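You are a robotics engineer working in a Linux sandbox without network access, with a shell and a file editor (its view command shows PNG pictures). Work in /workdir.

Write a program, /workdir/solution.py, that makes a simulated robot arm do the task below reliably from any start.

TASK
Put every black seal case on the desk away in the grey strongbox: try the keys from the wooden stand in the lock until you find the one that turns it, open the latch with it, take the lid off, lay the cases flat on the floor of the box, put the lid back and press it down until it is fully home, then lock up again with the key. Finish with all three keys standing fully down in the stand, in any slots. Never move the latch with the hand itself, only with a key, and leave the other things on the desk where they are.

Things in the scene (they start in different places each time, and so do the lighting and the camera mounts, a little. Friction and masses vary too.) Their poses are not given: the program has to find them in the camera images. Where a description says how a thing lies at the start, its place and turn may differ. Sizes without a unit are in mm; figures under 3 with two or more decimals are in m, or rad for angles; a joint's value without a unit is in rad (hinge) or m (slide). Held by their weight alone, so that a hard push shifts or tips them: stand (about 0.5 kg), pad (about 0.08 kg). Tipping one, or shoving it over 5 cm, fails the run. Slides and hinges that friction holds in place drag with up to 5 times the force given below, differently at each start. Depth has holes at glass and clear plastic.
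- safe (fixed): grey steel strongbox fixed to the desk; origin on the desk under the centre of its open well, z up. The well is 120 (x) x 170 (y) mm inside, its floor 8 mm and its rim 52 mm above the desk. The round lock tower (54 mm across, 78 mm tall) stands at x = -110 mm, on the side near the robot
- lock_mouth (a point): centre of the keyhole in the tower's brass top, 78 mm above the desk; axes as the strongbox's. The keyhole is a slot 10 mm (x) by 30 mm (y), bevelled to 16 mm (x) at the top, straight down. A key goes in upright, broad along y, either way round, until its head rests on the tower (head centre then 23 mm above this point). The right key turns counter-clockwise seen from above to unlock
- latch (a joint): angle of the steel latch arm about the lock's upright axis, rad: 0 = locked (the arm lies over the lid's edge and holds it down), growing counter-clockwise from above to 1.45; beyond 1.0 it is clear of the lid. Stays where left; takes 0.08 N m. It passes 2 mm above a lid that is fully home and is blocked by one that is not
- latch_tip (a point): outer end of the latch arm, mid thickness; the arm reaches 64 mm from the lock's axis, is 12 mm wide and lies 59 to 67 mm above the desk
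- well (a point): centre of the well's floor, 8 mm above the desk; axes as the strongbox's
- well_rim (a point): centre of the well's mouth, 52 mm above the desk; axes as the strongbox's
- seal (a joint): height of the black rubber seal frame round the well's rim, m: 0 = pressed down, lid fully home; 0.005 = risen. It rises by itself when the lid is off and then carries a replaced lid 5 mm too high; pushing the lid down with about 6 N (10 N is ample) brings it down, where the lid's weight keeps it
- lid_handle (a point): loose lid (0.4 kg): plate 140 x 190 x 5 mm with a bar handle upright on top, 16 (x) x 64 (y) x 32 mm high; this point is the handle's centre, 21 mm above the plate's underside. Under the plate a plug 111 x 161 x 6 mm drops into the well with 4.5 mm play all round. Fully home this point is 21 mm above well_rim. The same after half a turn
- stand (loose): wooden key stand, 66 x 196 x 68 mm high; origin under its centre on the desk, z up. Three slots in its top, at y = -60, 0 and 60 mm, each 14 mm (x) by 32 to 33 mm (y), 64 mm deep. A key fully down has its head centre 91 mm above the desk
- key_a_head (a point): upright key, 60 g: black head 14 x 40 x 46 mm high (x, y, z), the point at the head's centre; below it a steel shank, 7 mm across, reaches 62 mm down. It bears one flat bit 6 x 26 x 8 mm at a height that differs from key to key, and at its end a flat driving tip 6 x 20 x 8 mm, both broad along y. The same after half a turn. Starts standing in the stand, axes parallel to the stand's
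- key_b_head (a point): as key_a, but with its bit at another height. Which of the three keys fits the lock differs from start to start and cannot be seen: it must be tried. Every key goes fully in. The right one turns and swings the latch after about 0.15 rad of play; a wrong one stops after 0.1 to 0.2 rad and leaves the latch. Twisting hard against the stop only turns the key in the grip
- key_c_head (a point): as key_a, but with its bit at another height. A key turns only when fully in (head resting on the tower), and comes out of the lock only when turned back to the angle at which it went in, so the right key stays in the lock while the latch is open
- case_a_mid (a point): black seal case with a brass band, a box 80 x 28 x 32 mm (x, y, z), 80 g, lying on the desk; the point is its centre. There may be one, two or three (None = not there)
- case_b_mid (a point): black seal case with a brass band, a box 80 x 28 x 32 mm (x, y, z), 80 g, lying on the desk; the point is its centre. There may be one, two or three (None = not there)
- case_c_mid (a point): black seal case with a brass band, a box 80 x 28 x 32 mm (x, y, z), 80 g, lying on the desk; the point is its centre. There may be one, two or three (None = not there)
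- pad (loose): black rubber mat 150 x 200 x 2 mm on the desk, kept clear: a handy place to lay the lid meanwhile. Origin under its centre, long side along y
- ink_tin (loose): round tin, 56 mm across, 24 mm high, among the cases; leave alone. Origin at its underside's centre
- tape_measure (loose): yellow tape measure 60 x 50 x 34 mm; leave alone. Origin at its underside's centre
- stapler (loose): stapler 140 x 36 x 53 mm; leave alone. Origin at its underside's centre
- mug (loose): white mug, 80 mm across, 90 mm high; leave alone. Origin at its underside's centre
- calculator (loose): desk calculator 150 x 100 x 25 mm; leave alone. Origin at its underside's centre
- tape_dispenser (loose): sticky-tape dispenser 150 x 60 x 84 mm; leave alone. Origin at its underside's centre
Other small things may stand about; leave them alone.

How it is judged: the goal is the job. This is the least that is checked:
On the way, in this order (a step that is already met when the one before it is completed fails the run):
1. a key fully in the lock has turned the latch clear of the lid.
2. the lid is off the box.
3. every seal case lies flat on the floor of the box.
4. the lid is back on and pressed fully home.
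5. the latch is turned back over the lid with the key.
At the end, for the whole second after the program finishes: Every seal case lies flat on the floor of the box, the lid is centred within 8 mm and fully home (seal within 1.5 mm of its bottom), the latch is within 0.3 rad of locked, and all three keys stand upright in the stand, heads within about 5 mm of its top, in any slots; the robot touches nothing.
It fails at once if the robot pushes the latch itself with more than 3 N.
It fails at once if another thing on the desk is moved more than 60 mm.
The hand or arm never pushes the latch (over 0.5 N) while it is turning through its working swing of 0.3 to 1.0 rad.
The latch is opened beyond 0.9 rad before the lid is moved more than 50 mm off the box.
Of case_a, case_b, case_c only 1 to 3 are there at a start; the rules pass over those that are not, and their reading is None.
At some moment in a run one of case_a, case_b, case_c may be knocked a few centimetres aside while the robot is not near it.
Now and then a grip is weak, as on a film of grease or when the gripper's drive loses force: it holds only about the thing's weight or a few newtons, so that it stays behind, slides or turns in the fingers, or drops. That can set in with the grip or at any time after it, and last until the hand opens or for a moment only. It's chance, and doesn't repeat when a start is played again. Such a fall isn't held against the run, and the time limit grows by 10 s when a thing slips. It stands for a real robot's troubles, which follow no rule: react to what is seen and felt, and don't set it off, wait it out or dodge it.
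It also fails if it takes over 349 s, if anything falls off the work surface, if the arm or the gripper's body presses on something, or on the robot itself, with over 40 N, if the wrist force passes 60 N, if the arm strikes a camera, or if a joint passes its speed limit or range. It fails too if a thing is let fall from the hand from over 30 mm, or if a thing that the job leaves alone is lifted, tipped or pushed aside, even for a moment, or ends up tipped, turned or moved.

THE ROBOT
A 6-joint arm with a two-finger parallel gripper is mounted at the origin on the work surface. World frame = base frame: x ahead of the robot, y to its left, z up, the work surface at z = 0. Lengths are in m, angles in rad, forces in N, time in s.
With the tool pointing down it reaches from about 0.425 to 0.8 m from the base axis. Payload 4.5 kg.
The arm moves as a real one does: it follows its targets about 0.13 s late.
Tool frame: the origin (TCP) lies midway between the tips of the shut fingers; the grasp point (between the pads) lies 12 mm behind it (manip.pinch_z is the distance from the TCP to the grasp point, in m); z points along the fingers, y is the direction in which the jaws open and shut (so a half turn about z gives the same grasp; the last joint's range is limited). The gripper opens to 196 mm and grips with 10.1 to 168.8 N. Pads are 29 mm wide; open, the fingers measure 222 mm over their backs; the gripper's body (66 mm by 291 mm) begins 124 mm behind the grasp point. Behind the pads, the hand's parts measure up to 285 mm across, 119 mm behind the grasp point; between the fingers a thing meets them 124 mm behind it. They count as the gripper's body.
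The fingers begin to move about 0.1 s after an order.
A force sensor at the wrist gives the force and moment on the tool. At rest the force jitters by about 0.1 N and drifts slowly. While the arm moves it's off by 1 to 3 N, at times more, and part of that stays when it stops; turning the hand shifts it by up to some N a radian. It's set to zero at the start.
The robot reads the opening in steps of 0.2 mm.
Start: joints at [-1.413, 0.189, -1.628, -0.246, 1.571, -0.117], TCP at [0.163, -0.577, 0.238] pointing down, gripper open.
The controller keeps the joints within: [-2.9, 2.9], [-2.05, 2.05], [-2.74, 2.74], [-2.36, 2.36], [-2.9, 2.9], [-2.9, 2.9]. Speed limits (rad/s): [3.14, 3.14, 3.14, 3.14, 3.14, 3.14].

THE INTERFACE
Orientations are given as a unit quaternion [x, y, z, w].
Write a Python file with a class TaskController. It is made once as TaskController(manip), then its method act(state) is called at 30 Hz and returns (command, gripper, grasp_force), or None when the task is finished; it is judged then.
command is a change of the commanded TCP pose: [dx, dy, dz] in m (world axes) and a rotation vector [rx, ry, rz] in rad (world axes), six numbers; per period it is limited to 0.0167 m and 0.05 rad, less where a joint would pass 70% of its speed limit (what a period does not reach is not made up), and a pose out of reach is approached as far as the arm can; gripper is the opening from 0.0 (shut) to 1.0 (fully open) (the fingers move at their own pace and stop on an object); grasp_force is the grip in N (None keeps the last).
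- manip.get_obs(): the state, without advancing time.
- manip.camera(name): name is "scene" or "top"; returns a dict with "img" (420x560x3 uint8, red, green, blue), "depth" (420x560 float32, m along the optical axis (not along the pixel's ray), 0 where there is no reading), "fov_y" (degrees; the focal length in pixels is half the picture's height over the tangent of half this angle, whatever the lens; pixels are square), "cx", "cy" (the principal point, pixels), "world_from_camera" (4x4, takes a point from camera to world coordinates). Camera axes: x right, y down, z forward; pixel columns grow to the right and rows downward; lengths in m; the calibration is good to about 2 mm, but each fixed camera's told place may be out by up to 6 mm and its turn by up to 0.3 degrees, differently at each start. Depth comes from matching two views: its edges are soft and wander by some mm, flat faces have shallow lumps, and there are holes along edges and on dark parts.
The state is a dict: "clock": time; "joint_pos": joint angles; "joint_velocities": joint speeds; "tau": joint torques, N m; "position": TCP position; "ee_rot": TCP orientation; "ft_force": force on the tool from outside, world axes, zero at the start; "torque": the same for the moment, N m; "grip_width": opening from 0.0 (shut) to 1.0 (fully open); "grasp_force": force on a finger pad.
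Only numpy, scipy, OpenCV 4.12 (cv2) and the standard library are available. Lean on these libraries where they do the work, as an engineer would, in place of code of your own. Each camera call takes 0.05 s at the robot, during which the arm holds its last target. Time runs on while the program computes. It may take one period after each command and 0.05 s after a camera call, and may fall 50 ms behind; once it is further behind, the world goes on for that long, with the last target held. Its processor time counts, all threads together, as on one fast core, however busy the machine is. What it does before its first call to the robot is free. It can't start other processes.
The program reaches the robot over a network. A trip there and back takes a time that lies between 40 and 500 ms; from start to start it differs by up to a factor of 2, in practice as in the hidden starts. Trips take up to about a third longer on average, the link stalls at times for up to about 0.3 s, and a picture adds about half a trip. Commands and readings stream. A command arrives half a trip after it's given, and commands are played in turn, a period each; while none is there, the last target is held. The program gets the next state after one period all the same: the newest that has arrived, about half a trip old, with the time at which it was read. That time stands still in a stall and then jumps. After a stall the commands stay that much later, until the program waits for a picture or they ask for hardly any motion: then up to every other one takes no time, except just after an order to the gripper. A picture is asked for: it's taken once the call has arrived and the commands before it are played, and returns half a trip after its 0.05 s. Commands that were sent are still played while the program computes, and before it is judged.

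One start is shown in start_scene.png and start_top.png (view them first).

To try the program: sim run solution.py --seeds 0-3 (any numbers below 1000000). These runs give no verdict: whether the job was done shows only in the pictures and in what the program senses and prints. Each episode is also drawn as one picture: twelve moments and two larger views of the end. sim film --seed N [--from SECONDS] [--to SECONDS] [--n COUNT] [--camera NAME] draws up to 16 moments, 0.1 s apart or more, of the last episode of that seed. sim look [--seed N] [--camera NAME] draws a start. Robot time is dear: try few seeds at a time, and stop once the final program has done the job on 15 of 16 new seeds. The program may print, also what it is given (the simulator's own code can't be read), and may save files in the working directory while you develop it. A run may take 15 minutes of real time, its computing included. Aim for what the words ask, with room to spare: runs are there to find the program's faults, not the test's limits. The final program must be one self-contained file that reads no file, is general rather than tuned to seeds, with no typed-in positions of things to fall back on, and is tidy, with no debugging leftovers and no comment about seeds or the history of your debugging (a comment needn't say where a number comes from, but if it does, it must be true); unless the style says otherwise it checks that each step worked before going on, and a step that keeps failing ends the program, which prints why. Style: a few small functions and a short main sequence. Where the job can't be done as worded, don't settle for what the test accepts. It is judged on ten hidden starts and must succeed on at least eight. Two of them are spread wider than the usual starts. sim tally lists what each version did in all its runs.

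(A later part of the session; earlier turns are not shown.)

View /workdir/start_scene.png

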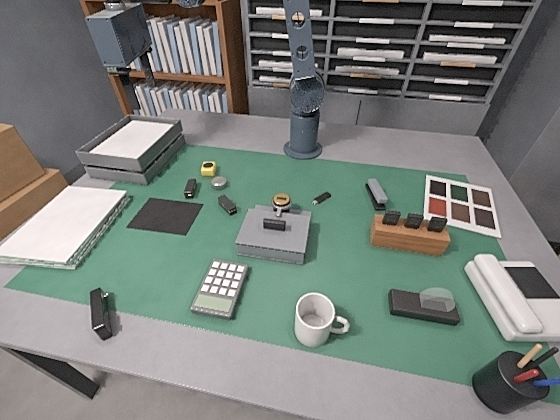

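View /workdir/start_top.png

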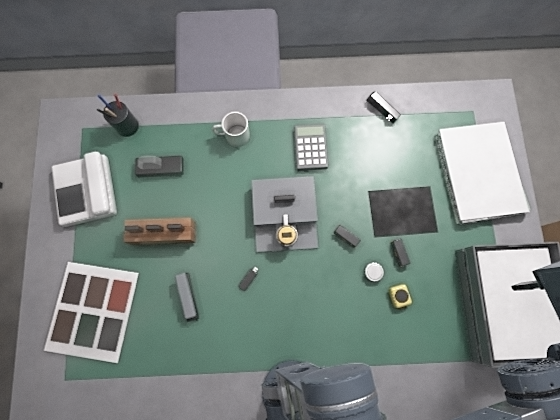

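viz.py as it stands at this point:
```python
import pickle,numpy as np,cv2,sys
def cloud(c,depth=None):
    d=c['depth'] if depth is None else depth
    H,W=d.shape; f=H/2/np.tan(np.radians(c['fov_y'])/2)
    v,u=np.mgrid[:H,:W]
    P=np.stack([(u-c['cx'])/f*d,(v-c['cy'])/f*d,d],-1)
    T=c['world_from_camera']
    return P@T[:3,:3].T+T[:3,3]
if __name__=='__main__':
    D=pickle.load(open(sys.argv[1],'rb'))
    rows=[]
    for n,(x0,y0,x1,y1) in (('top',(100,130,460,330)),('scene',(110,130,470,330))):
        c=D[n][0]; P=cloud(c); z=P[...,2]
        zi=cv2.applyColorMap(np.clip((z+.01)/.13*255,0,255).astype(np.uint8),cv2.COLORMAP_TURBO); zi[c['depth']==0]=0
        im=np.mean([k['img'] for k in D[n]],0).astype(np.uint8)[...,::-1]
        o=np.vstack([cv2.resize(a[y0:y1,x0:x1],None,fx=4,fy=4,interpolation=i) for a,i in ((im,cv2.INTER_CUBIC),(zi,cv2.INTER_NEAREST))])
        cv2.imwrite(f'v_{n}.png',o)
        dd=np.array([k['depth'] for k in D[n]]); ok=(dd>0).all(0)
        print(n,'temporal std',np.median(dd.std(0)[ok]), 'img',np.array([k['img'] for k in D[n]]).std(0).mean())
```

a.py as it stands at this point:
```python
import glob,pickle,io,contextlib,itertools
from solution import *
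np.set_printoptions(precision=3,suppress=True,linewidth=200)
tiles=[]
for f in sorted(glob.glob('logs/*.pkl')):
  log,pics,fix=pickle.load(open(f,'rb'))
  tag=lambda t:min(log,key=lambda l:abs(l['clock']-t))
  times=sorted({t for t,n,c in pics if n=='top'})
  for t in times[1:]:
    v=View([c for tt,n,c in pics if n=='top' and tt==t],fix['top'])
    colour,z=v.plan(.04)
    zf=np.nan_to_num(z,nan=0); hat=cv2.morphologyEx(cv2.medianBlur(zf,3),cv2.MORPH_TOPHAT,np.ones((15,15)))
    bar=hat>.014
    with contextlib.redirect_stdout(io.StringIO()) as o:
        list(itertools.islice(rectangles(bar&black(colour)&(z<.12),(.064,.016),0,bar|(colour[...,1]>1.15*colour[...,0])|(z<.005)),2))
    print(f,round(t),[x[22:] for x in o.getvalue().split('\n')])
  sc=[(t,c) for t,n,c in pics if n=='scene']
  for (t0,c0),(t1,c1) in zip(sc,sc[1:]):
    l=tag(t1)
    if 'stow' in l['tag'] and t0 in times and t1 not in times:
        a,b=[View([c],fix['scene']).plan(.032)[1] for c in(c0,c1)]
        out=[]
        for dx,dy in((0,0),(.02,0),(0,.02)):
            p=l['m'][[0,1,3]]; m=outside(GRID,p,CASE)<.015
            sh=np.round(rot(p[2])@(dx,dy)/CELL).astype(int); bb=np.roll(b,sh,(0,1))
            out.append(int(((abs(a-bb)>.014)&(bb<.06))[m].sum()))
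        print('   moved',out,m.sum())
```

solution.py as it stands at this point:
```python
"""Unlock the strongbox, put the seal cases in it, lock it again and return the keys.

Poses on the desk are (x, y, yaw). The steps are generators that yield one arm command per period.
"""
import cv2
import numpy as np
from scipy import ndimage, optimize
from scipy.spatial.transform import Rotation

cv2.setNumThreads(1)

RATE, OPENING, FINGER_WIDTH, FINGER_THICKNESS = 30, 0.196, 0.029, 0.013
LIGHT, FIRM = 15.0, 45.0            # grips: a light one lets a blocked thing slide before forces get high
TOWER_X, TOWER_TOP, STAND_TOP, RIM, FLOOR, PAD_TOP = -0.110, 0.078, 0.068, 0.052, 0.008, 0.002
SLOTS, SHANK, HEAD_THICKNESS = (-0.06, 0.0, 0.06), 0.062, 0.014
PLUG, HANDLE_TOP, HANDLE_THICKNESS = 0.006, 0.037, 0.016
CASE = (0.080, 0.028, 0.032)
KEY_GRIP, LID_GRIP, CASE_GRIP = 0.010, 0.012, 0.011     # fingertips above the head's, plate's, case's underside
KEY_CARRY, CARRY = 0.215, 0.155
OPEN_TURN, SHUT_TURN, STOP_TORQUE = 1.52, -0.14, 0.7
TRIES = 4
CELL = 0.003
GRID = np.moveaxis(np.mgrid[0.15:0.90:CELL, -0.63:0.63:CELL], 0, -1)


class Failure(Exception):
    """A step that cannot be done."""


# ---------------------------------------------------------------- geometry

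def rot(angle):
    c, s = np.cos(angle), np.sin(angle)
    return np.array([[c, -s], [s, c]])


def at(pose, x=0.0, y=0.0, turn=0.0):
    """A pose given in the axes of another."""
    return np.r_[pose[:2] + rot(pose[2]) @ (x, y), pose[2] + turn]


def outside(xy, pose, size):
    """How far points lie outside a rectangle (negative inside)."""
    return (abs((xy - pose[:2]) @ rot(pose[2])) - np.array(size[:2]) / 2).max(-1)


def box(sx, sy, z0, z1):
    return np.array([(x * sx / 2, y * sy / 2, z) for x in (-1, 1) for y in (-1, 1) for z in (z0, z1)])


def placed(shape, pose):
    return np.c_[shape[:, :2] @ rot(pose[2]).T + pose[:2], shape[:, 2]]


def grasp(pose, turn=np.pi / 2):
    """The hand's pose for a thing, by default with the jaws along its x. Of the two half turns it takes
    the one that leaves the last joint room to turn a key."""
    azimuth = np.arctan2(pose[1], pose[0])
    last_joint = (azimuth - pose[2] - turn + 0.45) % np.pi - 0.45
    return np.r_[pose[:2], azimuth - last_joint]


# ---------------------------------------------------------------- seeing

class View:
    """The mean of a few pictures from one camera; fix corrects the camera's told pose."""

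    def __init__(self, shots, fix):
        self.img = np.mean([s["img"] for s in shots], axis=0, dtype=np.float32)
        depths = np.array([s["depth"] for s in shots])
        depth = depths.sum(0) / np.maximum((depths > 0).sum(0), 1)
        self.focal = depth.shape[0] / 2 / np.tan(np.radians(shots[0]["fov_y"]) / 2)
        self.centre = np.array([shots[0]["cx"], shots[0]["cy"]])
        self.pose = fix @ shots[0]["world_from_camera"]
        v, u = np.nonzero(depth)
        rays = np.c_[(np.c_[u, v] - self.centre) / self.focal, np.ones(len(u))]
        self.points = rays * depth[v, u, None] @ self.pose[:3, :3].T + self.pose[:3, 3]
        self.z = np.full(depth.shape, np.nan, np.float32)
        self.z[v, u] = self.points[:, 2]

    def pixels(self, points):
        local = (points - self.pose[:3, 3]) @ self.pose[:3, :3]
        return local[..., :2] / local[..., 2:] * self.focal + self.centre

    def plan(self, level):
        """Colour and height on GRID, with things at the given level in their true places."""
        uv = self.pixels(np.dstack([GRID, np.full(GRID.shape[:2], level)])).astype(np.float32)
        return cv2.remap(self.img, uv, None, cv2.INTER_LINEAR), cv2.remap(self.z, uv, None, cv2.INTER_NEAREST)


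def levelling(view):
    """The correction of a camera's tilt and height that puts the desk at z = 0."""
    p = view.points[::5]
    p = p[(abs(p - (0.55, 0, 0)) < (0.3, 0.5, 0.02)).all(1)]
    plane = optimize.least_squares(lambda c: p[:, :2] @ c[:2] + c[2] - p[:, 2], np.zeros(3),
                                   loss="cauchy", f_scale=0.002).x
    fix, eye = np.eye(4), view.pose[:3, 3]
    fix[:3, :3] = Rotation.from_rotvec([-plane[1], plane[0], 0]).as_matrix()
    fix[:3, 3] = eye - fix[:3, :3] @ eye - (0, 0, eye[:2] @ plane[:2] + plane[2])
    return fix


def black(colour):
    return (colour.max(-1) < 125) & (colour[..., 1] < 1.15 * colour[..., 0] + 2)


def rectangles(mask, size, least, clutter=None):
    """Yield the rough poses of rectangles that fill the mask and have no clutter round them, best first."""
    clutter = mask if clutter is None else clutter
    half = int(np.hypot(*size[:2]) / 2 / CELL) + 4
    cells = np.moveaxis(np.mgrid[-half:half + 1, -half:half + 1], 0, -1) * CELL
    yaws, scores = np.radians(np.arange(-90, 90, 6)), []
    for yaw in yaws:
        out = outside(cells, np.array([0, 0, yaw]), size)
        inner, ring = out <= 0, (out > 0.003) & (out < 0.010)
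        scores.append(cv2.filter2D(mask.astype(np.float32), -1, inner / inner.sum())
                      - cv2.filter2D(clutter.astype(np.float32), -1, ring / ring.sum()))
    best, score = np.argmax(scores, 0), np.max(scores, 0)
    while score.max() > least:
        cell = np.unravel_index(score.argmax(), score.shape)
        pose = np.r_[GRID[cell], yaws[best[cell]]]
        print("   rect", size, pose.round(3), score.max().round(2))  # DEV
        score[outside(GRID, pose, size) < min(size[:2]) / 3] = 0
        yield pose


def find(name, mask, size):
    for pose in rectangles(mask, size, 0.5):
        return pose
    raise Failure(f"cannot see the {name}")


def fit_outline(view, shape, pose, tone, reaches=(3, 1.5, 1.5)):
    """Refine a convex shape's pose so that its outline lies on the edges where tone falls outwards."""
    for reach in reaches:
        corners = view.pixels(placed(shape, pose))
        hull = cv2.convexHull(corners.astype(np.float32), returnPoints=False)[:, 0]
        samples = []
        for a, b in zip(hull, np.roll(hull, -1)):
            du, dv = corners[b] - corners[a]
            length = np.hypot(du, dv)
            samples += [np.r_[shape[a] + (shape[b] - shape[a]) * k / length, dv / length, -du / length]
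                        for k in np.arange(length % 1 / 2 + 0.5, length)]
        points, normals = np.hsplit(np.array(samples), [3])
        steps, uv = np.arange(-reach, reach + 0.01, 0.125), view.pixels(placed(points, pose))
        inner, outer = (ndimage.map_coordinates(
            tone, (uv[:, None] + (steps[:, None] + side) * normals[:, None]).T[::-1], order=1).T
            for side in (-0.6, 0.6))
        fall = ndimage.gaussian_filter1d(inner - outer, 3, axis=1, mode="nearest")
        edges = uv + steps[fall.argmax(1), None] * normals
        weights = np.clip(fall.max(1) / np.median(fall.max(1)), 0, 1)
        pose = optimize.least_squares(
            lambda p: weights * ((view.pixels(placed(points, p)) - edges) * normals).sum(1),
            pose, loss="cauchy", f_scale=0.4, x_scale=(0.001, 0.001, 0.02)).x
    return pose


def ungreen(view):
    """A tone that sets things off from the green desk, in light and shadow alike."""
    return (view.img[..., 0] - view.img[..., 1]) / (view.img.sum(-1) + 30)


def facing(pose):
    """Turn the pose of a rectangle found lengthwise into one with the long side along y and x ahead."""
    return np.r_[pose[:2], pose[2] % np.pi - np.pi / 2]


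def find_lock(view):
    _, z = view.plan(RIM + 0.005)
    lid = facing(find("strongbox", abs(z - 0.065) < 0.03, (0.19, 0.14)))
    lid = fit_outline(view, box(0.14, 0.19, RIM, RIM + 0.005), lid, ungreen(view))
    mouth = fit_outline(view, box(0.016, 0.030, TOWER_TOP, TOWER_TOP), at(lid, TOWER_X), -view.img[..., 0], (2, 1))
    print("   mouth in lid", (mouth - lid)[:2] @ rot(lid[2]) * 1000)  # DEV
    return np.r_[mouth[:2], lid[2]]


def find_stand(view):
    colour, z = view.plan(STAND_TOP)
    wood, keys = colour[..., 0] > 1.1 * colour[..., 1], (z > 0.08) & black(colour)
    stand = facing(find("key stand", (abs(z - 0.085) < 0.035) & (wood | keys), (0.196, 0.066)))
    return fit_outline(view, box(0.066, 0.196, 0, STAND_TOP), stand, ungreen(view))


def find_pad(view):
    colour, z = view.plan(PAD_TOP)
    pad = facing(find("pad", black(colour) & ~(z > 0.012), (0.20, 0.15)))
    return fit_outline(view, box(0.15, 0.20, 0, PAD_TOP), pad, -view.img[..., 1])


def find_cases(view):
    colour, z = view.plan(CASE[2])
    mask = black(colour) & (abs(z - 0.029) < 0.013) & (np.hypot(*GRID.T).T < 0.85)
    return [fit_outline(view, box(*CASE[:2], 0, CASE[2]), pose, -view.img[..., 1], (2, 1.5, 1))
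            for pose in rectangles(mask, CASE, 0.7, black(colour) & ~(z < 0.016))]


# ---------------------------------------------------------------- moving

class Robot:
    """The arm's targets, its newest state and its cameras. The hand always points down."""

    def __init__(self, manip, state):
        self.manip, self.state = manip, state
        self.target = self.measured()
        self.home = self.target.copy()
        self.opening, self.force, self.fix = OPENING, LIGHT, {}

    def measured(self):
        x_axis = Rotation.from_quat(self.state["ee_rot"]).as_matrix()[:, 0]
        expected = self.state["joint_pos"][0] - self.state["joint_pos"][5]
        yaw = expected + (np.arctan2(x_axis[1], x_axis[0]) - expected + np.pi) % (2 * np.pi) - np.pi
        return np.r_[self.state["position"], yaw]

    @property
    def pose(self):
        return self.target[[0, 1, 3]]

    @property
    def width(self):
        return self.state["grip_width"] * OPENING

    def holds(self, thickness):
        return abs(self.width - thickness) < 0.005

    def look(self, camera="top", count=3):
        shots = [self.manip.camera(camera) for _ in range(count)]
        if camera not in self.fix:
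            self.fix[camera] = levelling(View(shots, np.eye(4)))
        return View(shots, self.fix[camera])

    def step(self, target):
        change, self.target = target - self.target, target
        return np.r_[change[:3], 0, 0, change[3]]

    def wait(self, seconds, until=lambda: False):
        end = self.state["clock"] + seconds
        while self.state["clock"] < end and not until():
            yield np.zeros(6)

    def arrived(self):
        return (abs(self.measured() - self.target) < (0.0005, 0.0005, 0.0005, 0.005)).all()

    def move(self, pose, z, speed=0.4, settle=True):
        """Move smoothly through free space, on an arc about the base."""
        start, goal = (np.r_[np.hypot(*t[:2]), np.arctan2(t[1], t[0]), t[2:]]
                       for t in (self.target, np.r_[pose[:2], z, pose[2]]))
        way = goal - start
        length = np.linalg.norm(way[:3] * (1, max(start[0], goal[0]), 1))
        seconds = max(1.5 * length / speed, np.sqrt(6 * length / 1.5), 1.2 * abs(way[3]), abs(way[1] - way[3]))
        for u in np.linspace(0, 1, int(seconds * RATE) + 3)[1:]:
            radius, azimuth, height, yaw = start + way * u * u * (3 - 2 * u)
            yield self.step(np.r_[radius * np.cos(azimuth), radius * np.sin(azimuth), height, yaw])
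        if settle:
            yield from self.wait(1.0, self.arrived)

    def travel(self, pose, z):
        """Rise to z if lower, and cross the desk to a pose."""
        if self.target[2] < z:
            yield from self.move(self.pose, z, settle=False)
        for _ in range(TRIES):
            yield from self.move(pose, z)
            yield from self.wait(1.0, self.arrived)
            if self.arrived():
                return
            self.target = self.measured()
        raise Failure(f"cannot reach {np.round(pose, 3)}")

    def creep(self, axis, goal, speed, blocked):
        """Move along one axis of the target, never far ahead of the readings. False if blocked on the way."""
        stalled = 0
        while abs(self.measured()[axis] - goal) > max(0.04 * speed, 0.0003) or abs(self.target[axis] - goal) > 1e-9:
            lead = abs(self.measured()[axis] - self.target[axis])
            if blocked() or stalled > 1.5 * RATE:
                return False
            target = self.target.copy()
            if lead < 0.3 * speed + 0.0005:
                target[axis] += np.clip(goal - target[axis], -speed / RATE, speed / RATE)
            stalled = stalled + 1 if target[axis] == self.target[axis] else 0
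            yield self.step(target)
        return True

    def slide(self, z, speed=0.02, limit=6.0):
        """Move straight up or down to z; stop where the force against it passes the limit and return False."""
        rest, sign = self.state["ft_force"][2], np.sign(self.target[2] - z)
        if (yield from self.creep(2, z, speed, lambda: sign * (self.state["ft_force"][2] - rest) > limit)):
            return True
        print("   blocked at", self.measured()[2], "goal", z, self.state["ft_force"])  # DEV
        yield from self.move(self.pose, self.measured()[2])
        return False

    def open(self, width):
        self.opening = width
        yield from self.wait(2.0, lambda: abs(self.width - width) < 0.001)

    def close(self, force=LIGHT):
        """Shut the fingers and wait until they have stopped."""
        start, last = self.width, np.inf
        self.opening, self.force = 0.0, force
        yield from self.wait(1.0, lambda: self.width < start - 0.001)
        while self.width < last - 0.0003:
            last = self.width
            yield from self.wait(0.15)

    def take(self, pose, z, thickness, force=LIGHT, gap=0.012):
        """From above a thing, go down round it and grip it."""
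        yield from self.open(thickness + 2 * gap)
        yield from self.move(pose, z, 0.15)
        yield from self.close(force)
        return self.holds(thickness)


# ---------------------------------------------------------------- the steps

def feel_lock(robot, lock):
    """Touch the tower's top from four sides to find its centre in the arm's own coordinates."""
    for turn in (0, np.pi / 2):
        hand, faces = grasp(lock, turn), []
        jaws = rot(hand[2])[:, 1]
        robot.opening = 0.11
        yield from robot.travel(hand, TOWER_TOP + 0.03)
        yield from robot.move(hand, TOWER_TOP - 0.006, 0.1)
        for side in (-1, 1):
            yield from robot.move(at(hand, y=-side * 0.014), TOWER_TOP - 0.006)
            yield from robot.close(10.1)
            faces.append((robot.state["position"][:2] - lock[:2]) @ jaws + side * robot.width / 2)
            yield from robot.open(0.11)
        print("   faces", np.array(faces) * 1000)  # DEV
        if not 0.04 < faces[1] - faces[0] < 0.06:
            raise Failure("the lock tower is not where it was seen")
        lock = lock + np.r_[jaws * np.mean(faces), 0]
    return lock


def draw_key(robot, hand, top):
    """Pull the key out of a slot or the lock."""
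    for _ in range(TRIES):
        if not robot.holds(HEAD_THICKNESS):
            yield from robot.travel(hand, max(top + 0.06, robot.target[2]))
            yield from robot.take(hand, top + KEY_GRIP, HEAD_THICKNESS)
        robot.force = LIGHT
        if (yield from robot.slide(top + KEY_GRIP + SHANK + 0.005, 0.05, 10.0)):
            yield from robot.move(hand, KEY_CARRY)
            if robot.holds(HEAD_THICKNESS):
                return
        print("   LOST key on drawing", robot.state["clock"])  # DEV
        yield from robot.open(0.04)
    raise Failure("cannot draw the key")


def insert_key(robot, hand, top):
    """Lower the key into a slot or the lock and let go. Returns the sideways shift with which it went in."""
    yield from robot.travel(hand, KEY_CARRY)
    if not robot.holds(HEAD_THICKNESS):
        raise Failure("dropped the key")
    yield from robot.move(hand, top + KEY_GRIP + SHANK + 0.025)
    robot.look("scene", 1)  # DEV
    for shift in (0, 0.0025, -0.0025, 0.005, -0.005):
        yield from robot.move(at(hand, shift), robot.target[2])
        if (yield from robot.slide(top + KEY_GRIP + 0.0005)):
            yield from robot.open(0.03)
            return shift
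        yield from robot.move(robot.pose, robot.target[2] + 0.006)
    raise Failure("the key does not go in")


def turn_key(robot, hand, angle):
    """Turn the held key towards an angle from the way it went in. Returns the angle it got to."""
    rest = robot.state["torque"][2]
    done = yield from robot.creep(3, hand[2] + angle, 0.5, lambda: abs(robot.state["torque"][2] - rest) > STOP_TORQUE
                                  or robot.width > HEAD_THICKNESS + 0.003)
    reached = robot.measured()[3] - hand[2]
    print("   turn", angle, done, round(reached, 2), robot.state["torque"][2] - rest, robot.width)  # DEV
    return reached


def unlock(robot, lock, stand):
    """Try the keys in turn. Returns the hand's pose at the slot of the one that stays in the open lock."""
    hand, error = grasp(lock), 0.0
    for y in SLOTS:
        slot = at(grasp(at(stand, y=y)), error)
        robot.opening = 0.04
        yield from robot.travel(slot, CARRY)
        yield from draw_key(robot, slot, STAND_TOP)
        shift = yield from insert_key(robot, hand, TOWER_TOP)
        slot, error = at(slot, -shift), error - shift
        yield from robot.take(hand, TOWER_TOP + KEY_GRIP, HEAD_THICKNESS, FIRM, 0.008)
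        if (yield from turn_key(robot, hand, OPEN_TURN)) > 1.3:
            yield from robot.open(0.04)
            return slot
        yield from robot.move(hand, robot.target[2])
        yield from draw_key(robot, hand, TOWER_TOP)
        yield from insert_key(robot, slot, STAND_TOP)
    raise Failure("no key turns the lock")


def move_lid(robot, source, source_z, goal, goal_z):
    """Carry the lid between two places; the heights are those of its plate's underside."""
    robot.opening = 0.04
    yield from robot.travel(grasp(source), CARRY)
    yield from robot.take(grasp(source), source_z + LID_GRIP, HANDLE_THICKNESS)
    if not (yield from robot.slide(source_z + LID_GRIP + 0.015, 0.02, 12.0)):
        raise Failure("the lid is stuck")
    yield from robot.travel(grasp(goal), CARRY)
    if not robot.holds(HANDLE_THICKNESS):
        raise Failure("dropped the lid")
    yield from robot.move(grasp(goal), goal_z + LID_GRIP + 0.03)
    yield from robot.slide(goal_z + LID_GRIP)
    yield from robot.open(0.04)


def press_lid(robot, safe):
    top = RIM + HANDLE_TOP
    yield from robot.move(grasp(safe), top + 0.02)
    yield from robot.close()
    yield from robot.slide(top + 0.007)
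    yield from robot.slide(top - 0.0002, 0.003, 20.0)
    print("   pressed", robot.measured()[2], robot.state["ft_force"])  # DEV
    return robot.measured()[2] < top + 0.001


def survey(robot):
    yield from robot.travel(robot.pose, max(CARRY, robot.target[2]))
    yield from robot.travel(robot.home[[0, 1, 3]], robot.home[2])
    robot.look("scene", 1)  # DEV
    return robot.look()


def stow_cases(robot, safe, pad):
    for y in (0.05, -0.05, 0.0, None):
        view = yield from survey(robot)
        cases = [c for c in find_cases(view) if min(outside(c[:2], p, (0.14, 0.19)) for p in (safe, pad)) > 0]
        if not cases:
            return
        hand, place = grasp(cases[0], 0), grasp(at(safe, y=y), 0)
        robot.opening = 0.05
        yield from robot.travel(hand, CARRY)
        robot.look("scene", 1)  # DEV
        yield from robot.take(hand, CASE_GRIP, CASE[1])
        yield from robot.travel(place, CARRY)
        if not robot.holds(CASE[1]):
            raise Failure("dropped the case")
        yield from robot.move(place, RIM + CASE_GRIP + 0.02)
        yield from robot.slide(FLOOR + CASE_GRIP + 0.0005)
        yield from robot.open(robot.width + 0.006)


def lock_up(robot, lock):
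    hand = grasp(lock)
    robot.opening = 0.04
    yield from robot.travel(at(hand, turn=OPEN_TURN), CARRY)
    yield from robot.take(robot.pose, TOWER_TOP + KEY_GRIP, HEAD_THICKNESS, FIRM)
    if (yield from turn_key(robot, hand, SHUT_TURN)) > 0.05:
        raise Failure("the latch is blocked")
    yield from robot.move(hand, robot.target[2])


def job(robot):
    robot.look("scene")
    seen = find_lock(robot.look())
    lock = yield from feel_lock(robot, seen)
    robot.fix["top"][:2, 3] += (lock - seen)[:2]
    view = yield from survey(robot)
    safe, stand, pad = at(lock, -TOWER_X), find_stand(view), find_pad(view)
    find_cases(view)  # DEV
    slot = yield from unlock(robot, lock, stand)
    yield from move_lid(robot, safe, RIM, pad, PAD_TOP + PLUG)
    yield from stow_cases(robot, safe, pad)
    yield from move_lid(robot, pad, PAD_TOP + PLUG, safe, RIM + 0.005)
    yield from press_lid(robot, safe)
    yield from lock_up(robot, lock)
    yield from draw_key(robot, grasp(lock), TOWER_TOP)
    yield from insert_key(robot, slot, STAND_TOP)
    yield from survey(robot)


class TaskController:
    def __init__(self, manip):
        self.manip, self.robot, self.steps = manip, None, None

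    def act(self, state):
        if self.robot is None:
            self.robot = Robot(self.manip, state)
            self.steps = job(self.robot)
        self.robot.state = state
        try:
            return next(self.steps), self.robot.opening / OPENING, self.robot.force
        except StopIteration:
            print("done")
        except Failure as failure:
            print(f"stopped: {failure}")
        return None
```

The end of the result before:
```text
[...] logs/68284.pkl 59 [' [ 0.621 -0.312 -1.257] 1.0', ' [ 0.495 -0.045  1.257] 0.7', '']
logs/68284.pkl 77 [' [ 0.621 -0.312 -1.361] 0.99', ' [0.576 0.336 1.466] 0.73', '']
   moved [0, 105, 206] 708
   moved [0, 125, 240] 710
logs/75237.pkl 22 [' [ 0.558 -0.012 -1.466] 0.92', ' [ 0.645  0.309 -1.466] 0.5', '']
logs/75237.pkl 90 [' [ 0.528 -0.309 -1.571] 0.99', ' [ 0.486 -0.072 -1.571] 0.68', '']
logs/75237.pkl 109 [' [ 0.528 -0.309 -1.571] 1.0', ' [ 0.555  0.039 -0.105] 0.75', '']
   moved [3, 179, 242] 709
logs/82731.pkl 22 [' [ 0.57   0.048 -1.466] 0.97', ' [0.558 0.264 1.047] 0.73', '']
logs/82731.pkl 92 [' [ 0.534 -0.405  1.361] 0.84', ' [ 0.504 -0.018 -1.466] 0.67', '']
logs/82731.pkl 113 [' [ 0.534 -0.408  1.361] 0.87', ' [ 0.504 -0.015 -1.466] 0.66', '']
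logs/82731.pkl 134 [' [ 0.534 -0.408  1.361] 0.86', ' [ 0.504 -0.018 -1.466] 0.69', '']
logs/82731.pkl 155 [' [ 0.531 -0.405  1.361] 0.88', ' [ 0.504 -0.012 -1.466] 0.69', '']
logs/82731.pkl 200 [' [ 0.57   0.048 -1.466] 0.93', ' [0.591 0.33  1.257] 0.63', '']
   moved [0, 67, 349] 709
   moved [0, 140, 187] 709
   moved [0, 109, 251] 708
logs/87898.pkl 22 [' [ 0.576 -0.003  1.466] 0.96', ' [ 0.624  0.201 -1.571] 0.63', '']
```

```bash
cd /workdir; cat > a.py <<'E'
import pickle,numpy as np,cv2
from viz import cloud
log,pics,fix=pickle.load(open('logs/60731.pkl','rb'))
up=lambda a,k:cv2.resize(a,None,fx=k,fy=k,interpolation=cv2.INTER_CUBIC)
def zi(c):
    z=cloud(c)[...,2]; o=cv2.applyColorMap(np.clip((z+.01)/.2*255,0,255).astype(np.uint8),cv2.COLORMAP_TURBO); o[c['depth']==0]=0; return o
S=[(t,c) for t,n,c in pics if n=='scene' and 60<t<110]; print([t for t,c in S])
cv2.imwrite('v.png',np.vstack([np.hstack([up(f(c)[110:250,110:260],3) for t,c in (S[0],S[1],S[4],S[5])]) for f in(lambda c:c['img'][...,::-1],zi)]))
E
python3 a.py
```

View /workdir/v.png

```text
[61.6667, 64.3833, 81.15, 85.1167, 102.7083, 106.1]
```

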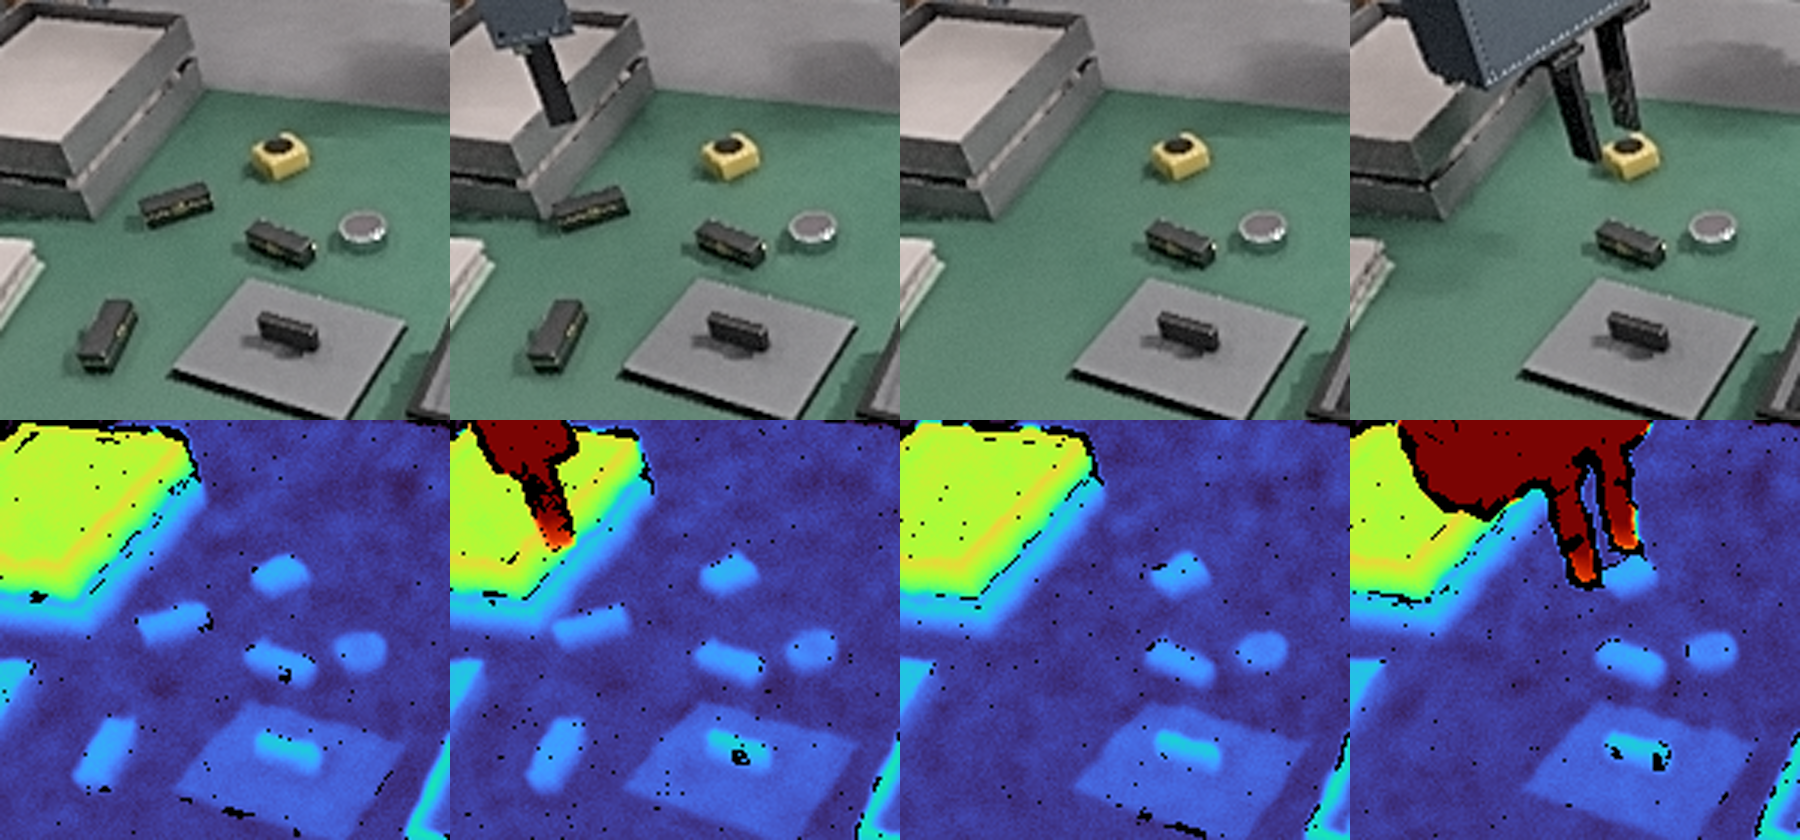

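```bash
cd /workdir; python3 - <<'E'
s=open('solution.py').read()
head=s[:s.index("def find_stand(view):")]
head=head.replace('''import cv2
import numpy as np''','''from itertools import islice, product
from types import SimpleNamespace

import cv2
import numpy as np''')
a=head.index("RATE, OPENING"); b=head.index("class Failure")
head=head[:a]+'''RATE, OPENING, FINGER = 30, 0.196, (0.029, 0.013)
LIGHT, FIRM = 15.0, 45.0    # grips; in the light one a blocked thing slides before the stiff arm pushes hard
TOWER_X, TOWER_TOP, RIM, FLOOR, WELL = -0.110, 0.078, 0.052, 0.008, (0.120, 0.170)
STAND, SLOTS, HEAD, SHANK = (0.066, 0.196, 0.068), (-0.06, 0.0, 0.06), (0.014, 0.040, 0.046), 0.062
PLATE, HANDLE, HANDLE_TOP, PLUG, SEAL = (0.140, 0.190, 0.005), (0.016, 0.064), 0.037, 0.006, 0.005
PAD, CASE, ROWS = (0.150, 0.200, 0.002), (0.080, 0.028, 0.032), (0.05, -0.05, 0.0)
KEY_GRIP, LID_GRIP, CASE_GRIP = 0.010, 0.012, 0.011     # fingertips above the head's, plate's, case's underside
KEY_CARRY, CARRY = 0.215, 0.165
OPEN_TURN, SHUT_TURN, STOP_TORQUE = 1.52, -0.14, 0.7
TRIES = 4
CELL = 0.003
GRID = np.moveaxis(np.mgrid[0.15:0.90:CELL, -0.63:0.63:CELL], 0, -1)


'''+head[b:]
head=head.replace('''def box(sx, sy, z0, z1):
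    return np.array([(x * sx / 2, y * sy / 2, z) for x in (-1, 1) for y in (-1, 1) for z in (z0, z1)])
''','''def box(size, base=0.0):
    """The corners of a box that stands at the given height."""
    return np.array(list(product((-0.5, 0.5), (-0.5, 0.5), (0, 1)))) * size + (0, 0, base)
''')
head=head.replace('''        self.img = np.mean(''','''        self.shots = shots
        self.img = np.mean(''')
head=head.replace('''cv2.INTER_NEAREST)

''','''cv2.INTER_NEAREST)

    def locate(self, pose, size, level):
        """The true pose and the top of a thing that was found in the plan of the given level."""
        top = np.nanpercentile(self.plan(level)[1][outside(GRID, pose, size) < -0.002], 75)
        eye = self.pose[:3, 3]
        return np.r_[eye[:2] + (pose[:2] - eye[:2]) * (eye[2] - top) / (eye[2] - level), pose[2]], top

    def top(self, pose, size):
        """The height of what stands in a rectangle."""
        z = self.points[outside(self.points[:, :2], pose, size) < 0, 2]
        return np.percentile(z, 90) if len(z) else np.nan

    def under_fingers(self, hand, opening, pose, size):
        """The height of what the open fingers would come down on, the thing between them apart."""
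        xy, footprint = self.points[:, :2], np.add(FINGER, 0.010)
        hit = np.minimum(*(outside(xy, at(hand, y=side * (opening + FINGER[1]) / 2), footprint) for side in (-1, 1)))
        z = self.points[(hit < 0) & (outside(xy, pose, size) > 0.009), 2]
        return np.percentile(z, 96) if len(z) else 0.0

''',1)
head=head[:head.index("def find_lock(view):")]
head=head.replace('''def black(colour):
    return (colour.max(-1) < 125) & (colour[..., 1] < 1.15 * colour[..., 0] + 2)
''','''def green(colour):
    return colour[..., 1] > 1.15 * colour[..., 0] + 2


def black(colour):
    return (colour.max(-1) < 125) & ~green(colour)
''')
head=head.replace('''def find(name, mask, size):
    for pose in rectangles(mask, size, 0.5):
        return pose
''','''def find(name, mask, size, clutter=None):
    for pose in rectangles(mask, size, 0.5, clutter):
        return pose
''')
head=head[:head.index("def facing(pose):")]
body='''def find_lock(view):
    """The keyhole, with the axes of the shut strongbox."""
    _, z = view.plan(RIM + PLATE[2])
    lid = fit_outline(view, box(PLATE, RIM), find("strongbox", abs(z - 0.065) < 0.03, PLATE), ungreen(view))
    mouth = fit_outline(view, box((0.016, 0.030, 0), TOWER_TOP), at(lid, TOWER_X), -view.img[..., 0], (2, 1))
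    return np.r_[mouth[:2], lid[2]]


def find_stand(view):
    """The mean of two fits: the whole outline by colour and the top face by brightness."""
    colour, z = view.plan(STAND[2])
    wood, keys = colour[..., 0] > 1.1 * colour[..., 1], (z > 0.08) & black(colour)
    whole = fit_outline(view, box(STAND), find("key stand", (abs(z - 0.085) < 0.035) & (wood | keys), STAND),
                        ungreen(view))
    return (whole + fit_outline(view, box((*STAND[:2], 0), STAND[2]), whole, view.img[..., 0], (1.5, 1))) / 2


def find_pad(view):
    colour, z = view.plan(PAD[2])
    return fit_outline(view, box(PAD), find("pad", black(colour) & ~(z > 0.012), PAD), -view.img[..., 1])


def find_lid(view):
    """The lid's pose and the height of its plate, wherever it lies: a bar that stands up from a grey plate."""
    colour, z = view.plan(0.04)
    bar = cv2.morphologyEx(cv2.medianBlur(np.nan_to_num(z), 3), cv2.MORPH_TOPHAT, np.ones((15, 15))) > 0.014
    handle = find("lid", bar & black(colour) & (z < 0.12), HANDLE, bar | green(colour) | (z < 0.005))
    lid, top = view.locate(handle, HANDLE, 0.04)
    base = max(top - HANDLE_TOP, PLUG)
    return fit_outline(view, box(PLATE, base), lid, view.img[..., 0], (4, 2, 1.5, 1)), base


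def find_cases(view, hidden=False, least=0.7, most=3):
    """The (pose, top) of the cases within reach. hidden marks the places where there is something else."""
    colour, z = view.plan(CASE[2])
    raised = black(colour) & ~(z < 0.016) & np.logical_not(hidden)
    mask, cases = raised & (z < 0.1) & (np.hypot(*GRID.T).T < 0.85), []
    for rough in islice(rectangles(mask, CASE, least, raised), most):
        pose, top = view.locate(rough, CASE, CASE[2])
        if top < CASE[2] + FLOOR / 2 or outside(pose[:2], rough, CASE) < -0.01:
            pose = fit_outline(view, box(CASE, max(top - CASE[2], 0)), pose, -view.img[..., 1], (2, 1.5, 1))
        cases.append((pose, top))
    return cases


def key_seated(view, hand, top):
    print("   key top", view.top(hand, HEAD[1::-1]) - top - HEAD[2])  # DEV
    return abs(view.top(hand, HEAD[1::-1]) - top - HEAD[2]) < 0.008


def has_moved(before, after, case):
    """Whether two views from the scene camera differ round a case, the hand above it apart."""
    old, new = (view.plan(CASE[2])[1][outside(GRID, case, CASE) < 0.015] for view in (before, after))
    print("   moved", np.mean((abs(new - old) > 0.014) & (new < 0.06)))  # DEV
    return np.mean((abs(new - old) > 0.014) & (new < 0.06)) > 0.07


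'''
body=body.replace('''        if top < CASE[2] + FLOOR / 2 or outside(pose[:2], rough, CASE) < -0.01:
            pose = fit''','''        pose = fit''')
rob=s[s.index("# ---------------------------------------------------------------- moving"):s.index("    def slide(self")]
rob=rob.replace('''        return abs(self.width - thickness) < 0.005
''','''        return self.opening == 0 and abs(self.width - thickness) < 0.006

    def grips(self, thickness):
        """Holds it, and with the force asked for."""
        return self.holds(thickness) and self.state["grasp_force"] > 0.8 * self.force
''').replace("max(0.04 * speed, 0.0003)","max(0.04 * speed, 0.0006)")
rest='''    def slide(self, z, speed=0.02, limit=6.0, going=lambda: True):
        """Move straight up or down to z. Stop and return False when the force against the move passes
        the limit or going() ends."""
        rest, sign = self.state["ft_force"][2], np.sign(self.target[2] - z)
        if (yield from self.creep(2, z, speed,
                                  lambda: sign * (self.state["ft_force"][2] - rest) > limit or not going())):
            return True
        print("   blocked at", self.measured()[2].round(4), "goal", z, self.state["ft_force"], self.width, self.state["grasp_force"], self.state["clock"])  # DEV
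        yield from self.move(self.pose, self.measured()[2])
        return False

    def open(self, width):
        self.opening = width
        yield from self.wait(2.0, lambda: abs(self.width - width) < 0.001)

    def close(self, force=LIGHT):
        """Shut the fingers and wait until they have stopped."""
        start, last = self.width, np.inf
        self.opening, self.force = 0.0, force
        yield from self.wait(1.0, lambda: self.width < start - 0.001)
        while self.width < last - 0.0003:
            last = self.width
            yield from self.wait(0.15)

    def take(self, hand, z, opening, force=LIGHT):
        """Go to a thing, unless the hand is there already, come down round it and grip it."""
        self.opening = opening
        if np.linalg.norm(self.pose[:2] - hand[:2]) > 0.008:
            yield from self.travel(hand, CARRY)
        yield from self.open(opening)
        yield from self.move(hand, z, 0.15)
        yield from self.close(force)

    def pick(self, hand, z, thickness, opening, rise=0.03):
        """Grip a thing and lift it by rise. If the grip gives way, put it back and grip it again.
        False if the hand is empty."""
        self.force = LIGHT
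        for _ in range(TRIES):
            if not self.grips(thickness):
                yield from self.take(hand, z, opening)
            if (yield from self.slide(z + rise, 0.05, 12.0, lambda: self.grips(thickness))):
                return True
            yield from self.slide(z, going=lambda: self.holds(thickness))
            if not self.holds(thickness):
                return False
            yield from self.open(opening)
        raise Failure("a thing does not come up with the hand")

    def put(self, hand, z, thickness, hover):
        """Carry the held thing to a place, lower it gently from hover above z and let go. False if it was lost."""
        yield from self.travel(hand, CARRY)
        if self.holds(thickness):
            yield from self.move(hand, z + hover)
            yield from self.slide(z, going=lambda: self.holds(thickness))
        held = self.holds(thickness)
        yield from self.open(self.width + 0.006)
        return held

    def withdraw(self):
        """Leave the cameras a clear view of the desk."""
        yield from self.move(self.pose, max(CARRY, self.target[2]), settle=False)
        yield from self.travel(self.home[[0, 1, 3]], self.home[2])

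    def survey(self):
        yield from self.withdraw()
        return self.look()


# ---------------------------------------------------------------- the steps

def feel_lock(robot, lock):
    """Touch the tower's top from four sides to find its centre in the arm's own coordinates."""
    for turn in (0, np.pi / 2):
        hand, faces = grasp(lock, turn), []
        jaws = rot(hand[2])[:, 1]
        robot.opening = 0.11
        yield from robot.travel(hand, TOWER_TOP + 0.03)
        yield from robot.move(hand, TOWER_TOP - 0.006, 0.1)
        for side in (-1, 1):
            yield from robot.move(at(hand, y=-side * 0.014), TOWER_TOP - 0.006)
            yield from robot.close(10.1)
            faces.append((robot.state["position"][:2] - lock[:2]) @ jaws + side * robot.width / 2)
            yield from robot.open(0.11)
        print("   faces", np.array(faces) * 1000)  # DEV
        if not 0.04 < faces[1] - faces[0] < 0.06:
            raise Failure("the lock tower is not where it was seen")
        lock = lock + np.r_[jaws * np.mean(faces), 0]
    return lock


def explore(robot):
    """Find everything, with the top camera's place corrected by touch."""
    view = robot.look()
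    seen = find_lock(view)
    lock = yield from feel_lock(robot, seen)
    robot.fix["top"][:2, 3] += (lock - seen)[:2]
    view = View(view.shots, robot.fix["top"])
    safe, cases = at(lock, -TOWER_X), find_cases(view)
    if not cases:
        raise Failure("cannot see a seal case")
    others = (view.plan(CASE[2])[1] > 0.016) & (outside(GRID, safe, WELL) > 0.01)
    for pose, _ in cases:
        others &= outside(GRID, pose, CASE) > 0.015
    return SimpleNamespace(lock=lock, safe=safe, stand=find_stand(view), pad=find_pad(view), count=len(cases),
                           others=ndimage.binary_dilation(others))


def insert_key(robot, hand, top):
    """Carry the key to a slot or the lock, feel for the way in and let go. Returns the sideways shift
    with which it went in, or None if it is not certain to be in."""
    home, stops = top + KEY_GRIP + 0.0005, {}
    yield from robot.travel(hand, KEY_CARRY)
    yield from robot.move(hand, home + SHANK + 0.025)
    for shift in (0, -0.0025, 0.0025, -0.005, 0.005):
        yield from robot.move(at(hand, shift), robot.target[2])
        arrived = yield from robot.slide(home, going=lambda: robot.holds(HEAD[0]))
        if not robot.holds(HEAD[0]):
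            return None
        if arrived or (not stops and robot.target[2] < home + 0.012):
            yield from robot.open(0.03)
            return shift
        stops[shift] = robot.target[2] - home
        yield from robot.move(robot.pose, robot.target[2] + 0.006)
    # Stopped early everywhere: a key that has slid down in the fingers rests on its head that much sooner.
    shift = min(stops, key=lambda s: stops[s] + 2 * abs(s))
    if stops[shift] > SHANK - 0.012:
        raise Failure("the key does not go in")
    yield from robot.move(at(hand, shift), robot.target[2])
    yield from robot.slide(home, going=lambda: robot.holds(HEAD[0]))
    yield from robot.open(0.03)
    return None


def move_key(robot, source, source_top, goal, goal_top):
    """Move a key between the stand and the lock. Returns the sideways shift with which it went in."""
    for _ in range(TRIES):
        if (yield from robot.pick(source, source_top + KEY_GRIP, HEAD[0], 0.038, SHANK + 0.005)):
            shift = yield from insert_key(robot, goal, goal_top)
            if shift is not None:
                return shift
        view = yield from robot.survey()
        if key_seated(view, goal, goal_top):
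            return 0.0
        if not key_seated(view, source, source_top):
            raise Failure("a key has fallen and stands neither in the stand nor in the lock")
    raise Failure("a key keeps slipping")


def turn_key(robot, lock, start, goal):
    """Turn the key in the lock between two angles, gripping anew if the grip gives way. Returns the angle
    it got to: short of the goal if it met a stop."""
    hand, angle, sign = grasp(lock), start, np.sign(goal - start)

    def at_stop():
        return -sign * robot.state["torque"][2] > STOP_TORQUE

    def square():
        return robot.grips(HEAD[0]) and robot.width < HEAD[0] + 0.002

    for _ in range(TRIES):
        yield from robot.take(at(hand, turn=angle), TOWER_TOP + KEY_GRIP, 0.036, FIRM)
        if not robot.holds(HEAD[0]) and robot.width < HEAD[0]:
            raise Failure("there is no key in the lock")
        arrived = yield from robot.creep(3, hand[2] + goal, 0.5, lambda: at_stop() or not square())
        angle = robot.measured()[3] - hand[2]
        print("   turn", goal, arrived, round(angle, 2), robot.state["torque"][2], robot.width, robot.state["grasp_force"])  # DEV
        if at_stop() or (arrived and square()):
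            return angle
        yield from robot.open(0.036)
        angle = np.clip(angle - sign * 0.15, *sorted((start, goal)))
    raise Failure("the key keeps twisting in the fingers")


def unlock(robot, desk):
    """Try the keys in turn. Returns the hand's pose at the slot of the one that stays in the open lock."""
    hand = grasp(desk.lock)
    for y in SLOTS:
        slot = grasp(at(desk.stand, y=y))
        shift = yield from move_key(robot, slot, STAND[2], hand, TOWER_TOP)
        error = at(slot, -shift) - slot     # a key off centre in the hand means the stand was seen that far out
        desk.stand, slot = desk.stand + error, slot + error
        if (yield from turn_key(robot, desk.lock, 0.0, OPEN_TURN)) > OPEN_TURN - 0.2:
            yield from robot.open(0.036)
            return slot
        yield from robot.move(hand, robot.target[2])
        yield from move_key(robot, hand, TOWER_TOP, slot, STAND[2])
    raise Failure("no key turns the lock")


def move_lid(robot, goal, goal_base):
    """Find the lid and lay it down at a place. False if it was lost on the way."""
    view = yield from robot.survey()
    lid, base = find_lid(view)
    hand = grasp(lid)
    z = max(base + LID_GRIP, view.under_fingers(hand, 0.04, lid, HANDLE) + 0.003)
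    print("   lid", lid, base, z)  # DEV
    return ((yield from robot.pick(hand, z, HANDLE[0], 0.04))
            and (yield from robot.put(grasp(goal), goal_base + z - base, HANDLE[0], 0.03)))


def open_box(robot, desk):
    if ((yield from robot.pick(grasp(desk.safe), RIM + LID_GRIP, HANDLE[0], 0.04))
            and (yield from robot.put(grasp(desk.pad), PAD[2] + PLUG + LID_GRIP, HANDLE[0], 0.03))):
        return
    for _ in range(TRIES):
        if (yield from move_lid(robot, desk.pad, PAD[2] + PLUG)):
            return
    raise Failure("the lid does not come off")


def case_grasp(view, case, top):
    """The first of the ways to grip a case that leaves the fingers room, else the least crowded.
    Returns (turn, shift along the case, opening, height above the usual grip)."""
    ways = [(0, shift, CASE[1] + gap) for gap in (0.024, 0.012) for shift in (0, 0.02, -0.02)]
    ways.append((np.pi / 2, 0, CASE[0] + 0.016))
    room = {}
    for lift, (turn, shift, opening) in product((0, 0.01), ways):
        below = view.under_fingers(at(grasp(case, turn), shift), opening, case, CASE)
        room[turn, shift, opening, lift] = case_base(top) + CASE_GRIP + lift - below
        if room[turn, shift, opening, lift] > 0.002:
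            return turn, shift, opening, lift
    raise Failure("there is no room for the fingers round a case")


def case_base(top):
    return top - CASE[2] if top > CASE[2] + 0.005 else 0.0


def next_case(view, desk):
    """A case that is still to be moved, its top and a free row of the well; None when all lie flat in the well."""
    _, z = view.plan(CASE[2])
    wall = (abs(outside(GRID, desk.safe, WELL) - 0.004) < 0.012) & ~(z > RIM + 0.012)
    cases = find_cases(view, desk.others | wall | (outside(GRID, desk.pad, HANDLE) < 0.008), 0.4, desk.count)
    if len(cases) < desk.count:
        raise Failure("a case has gone out of sight")
    print("   cases", [(np.round((p - desk.safe)[:2] @ rot(desk.safe[2]), 3), round(t, 4)) for p, t in cases])  # DEV
    flat = [outside(pose[:2], desk.safe, WELL) < 0 and top < FLOOR + CASE[2] + 0.007 for pose, top in cases]
    if all(flat):
        return None
    # Loose cases first; one in the well is moved only if it lies across the rows that are left.
    for k in sorted(range(len(cases)), key=lambda k: (flat[k], -abs(np.sin(cases[k][0][2] - desk.safe[2])))):
        taken = [outside(GRID, pose, CASE) < 0 for j, (pose, _) in enumerate(cases) if j != k]
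        for y in ROWS:
            row = at(desk.safe, y=y)
            if not np.any(np.any(taken, 0) & (outside(GRID, row, (CASE[0] + 0.008, CASE[1] + 0.030)) < 0)):
                return *cases[k], row
    raise Failure("there is no room in the box")


def stow_cases(robot, desk):
    for _ in range(desk.count + 2 * TRIES):
        yield from robot.withdraw()
        before, view = robot.look("scene", 2), robot.look()
        todo = next_case(view, desk)
        if todo is None:
            return
        case, top, row = todo
        turn, shift, opening, lift = case_grasp(view, case, top)
        print("   grasp", turn, shift, opening, lift)  # DEV
        hand, thickness, grip = at(grasp(case, turn), shift), CASE[0 if turn else 1], CASE_GRIP + lift
        robot.opening = opening
        yield from robot.travel(hand, CARRY)
        if has_moved(before, robot.look("scene", 2), case):
            continue
        if (yield from robot.pick(hand, case_base(top) + grip, thickness, opening)):
            yield from robot.put(at(grasp(row, turn), shift), FLOOR + grip + 0.0005, thickness, 0.06)
    raise Failure("the cases do not get into the box")


def press_lid(robot, safe):
    """Press on the handle with shut fingers. True if it goes down to the height of a lid that is home."""
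    top = RIM + HANDLE_TOP
    yield from robot.take(grasp(safe), top + 0.03, 0.036)
    yield from robot.move(robot.pose, top + SEAL + PLUG + 0.003)
    yield from robot.slide(top - 0.0002, 0.003, 14.0)
    yield from robot.wait(0.3)
    print("   pressed", robot.measured()[2], robot.state["ft_force"])  # DEV
    return robot.measured()[2] < top + 0.001


def shut_box(robot, desk):
    for _ in range(TRIES):
        if (yield from move_lid(robot, desk.safe, RIM + SEAL)) and (yield from press_lid(robot, desk.safe)):
            return
    raise Failure("the lid does not go home")


def lock_up(robot, desk):
    for _ in range(TRIES):
        angle = yield from turn_key(robot, desk.lock, OPEN_TURN, SHUT_TURN)
        if angle < 0.0:
            yield from robot.move(grasp(desk.lock), robot.target[2])
            return
        yield from turn_key(robot, desk.lock, angle, OPEN_TURN)
        yield from robot.open(0.036)
        yield from shut_box(robot, desk)
    raise Failure("the latch is blocked")


def job(robot):
    desk = yield from explore(robot)
    slot = yield from unlock(robot, desk)
    yield from open_box(robot, desk)
    yield from stow_cases(robot, desk)
    yield from shut_box(robot, desk)
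    yield from lock_up(robot, desk)
    yield from move_key(robot, grasp(desk.lock), TOWER_TOP, slot, STAND[2])
    view = yield from robot.survey()
    if not all(key_seated(view, grasp(at(desk.stand, y=y)), STAND[2]) for y in SLOTS):
        raise Failure("a key is not fully down in the stand")


'''
tail=s[s.index("class TaskController"):]
open('solution.py','w').write(head+body+rob+rest+tail)
E
cat > a.py <<'E'
import glob,pickle,io,contextlib,itertools,time
import solution
from solution import *
np.set_printoptions(precision=1,suppress=True,linewidth=200)
def rel(a,b): return np.r_[(a-b)[:2]@rot(b[2])*1000,(np.degrees(a[2]-b[2])+90)%180-90]
solution.print=lambda *a:None
for f in sorted(glob.glob('logs/*.pkl')):
  log,pics,fix=pickle.load(open(f,'rb'))
  times=sorted({t for t,n,c in pics if n=='top'})
  V=lambda t:View([c for tt,n,c in pics if n=='top' and tt==t],fix['top'])
  v=V(0); lock=find_lock(v); safe=at(lock,.11); cases=find_cases(v)
  others = (v.plan(CASE[2])[1] > 0.016) & (outside(GRID, safe, WELL) > 0.01)
  for pose, _ in cases: others &= outside(GRID, pose, CASE) > 0.015
  d=SimpleNamespace(lock=lock, safe=safe, stand=find_stand(v), pad=find_pad(v), count=len(cases),others=ndimage.binary_dilation(others))
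  l,b=find_lid(v)
  print(f,len(cases),np.array([t for p,t in cases])*1e3,'lid',rel(l,safe),round(b*1e3,1),'keys',np.array([v.top(grasp(at(d.stand,y=y)),HEAD[1::-1]) for y in SLOTS])*1e3)
  for t in times[2:]:
    v=V(t); l,b=find_lid(v)
    if b>.03: print('  end keys',np.array([v.top(grasp(at(d.stand,y=y)),HEAD[1::-1]) for y in SLOTS])*1e3); continue
    solution.print=lambda *a:print('     ',*a[2:]) if 'rect' in a[0] else None
    t0=time.process_time(); n=next_case(v,d); solution.print=lambda *a:None
    print('  ',round(t),'lid',rel(l,d.pad),round(b*1e3,1),round(v.under_fingers(grasp(l),.04,l,HANDLE)*1e3,1),'lockkey',round(v.top(at(grasp(lock),turn=1.52),HEAD[1::-1])*1e3,1),n and (rel(n[2],safe),round(n[1]*1e3,1),case_grasp(v,*n[:2])),round(time.process_time()-t0,1))
E
python3 a.py
```

```text
logs/47574.pkl 2 [30.5 31.2] lid [ 1.2 -0.3  0. ] 50.2 keys [111.1 108.5 109.7]
      [ 0.5 -0.3  1.5] 0.96
      [ 0.5 -0.5 -1. ] 0.91
   84 lid [2.4 0.8 0.2] 6.0 18.0 lockkey 121.5 (array([ 0., 50.,  0.]), np.float32(30.3), (0, -0.02, 0.052000000000000005, 0)) 0.5
      [ 0.5 -0.4 -1. ] 0.93
      [ 0.6  0.1 -0.1] 0.76
   103 lid [2.4 0.8 0.1] 6.0 15.9 lockkey 120.9 (array([ -0., -50.,   0.]), np.float32(31.0), (0, 0, 0.052000000000000005, 0)) 0.5
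logs/50778.pkl 3 [30.8 31.4 31.3] lid [ 1.4 -0.7 -0.1] 47.7 keys [111.1 109.  110.9]
logs/51834.pkl 2 [30.9 30.1] lid [0.5 0.  0. ] 48.2 keys [108.3 110.5 108.1]
      [ 0.5 -0.3  0.7] 0.93
      [ 0.5 -0.4 -0.7] 0.89
   61 lid [-1.3  0.8 -0.1] 6.0 16.0 lockkey 117.6 (array([-0., 50.,  0.]), np.float32(31.4), (0, 0, 0.052000000000000005, 0)) 0.4
      [ 0.6  0.1 -0.2] 0.89
      [ 0.5 -0.4 -0.8] 0.86
   81 lid [-1.3  0.8 -0.1] 6.0 16.5 lockkey 116.9 (array([  0., -50.,   0.]), np.float32(31.1), (0, 0, 0.052000000000000005, 0)) 0.4
      [ 0.6  0.1 -0.2] 0.9
      [ 0.6 -0.  -0.3] 0.89
   99 lid [-1.3  0.8 -0.1] 6.0 17.3 lockkey 115.5 None 0.4
logs/60731.pkl 3 [83.8 30.4 29.5] lid [-0.4  0.7 -0. ] 49.4 keys [110.1 106.5 112.5]
      [ 0.4 -0.5 -0.8] 0.93
      [ 0.6 -0.4  0.1] 0.89
Traceback (most recent call last):
  File "/workdir/a.py", line 21, in <module>
    t0=time.process_time(); n=next_case(v,d); solution.print=lambda *a:None
                              ~~~~~~~~~^^^^^
  File "/workdir/solution.py", line 569, in next_case
    raise Failure("a case has gone out of sight")
solution.Failure: a case has gone out of sight
```

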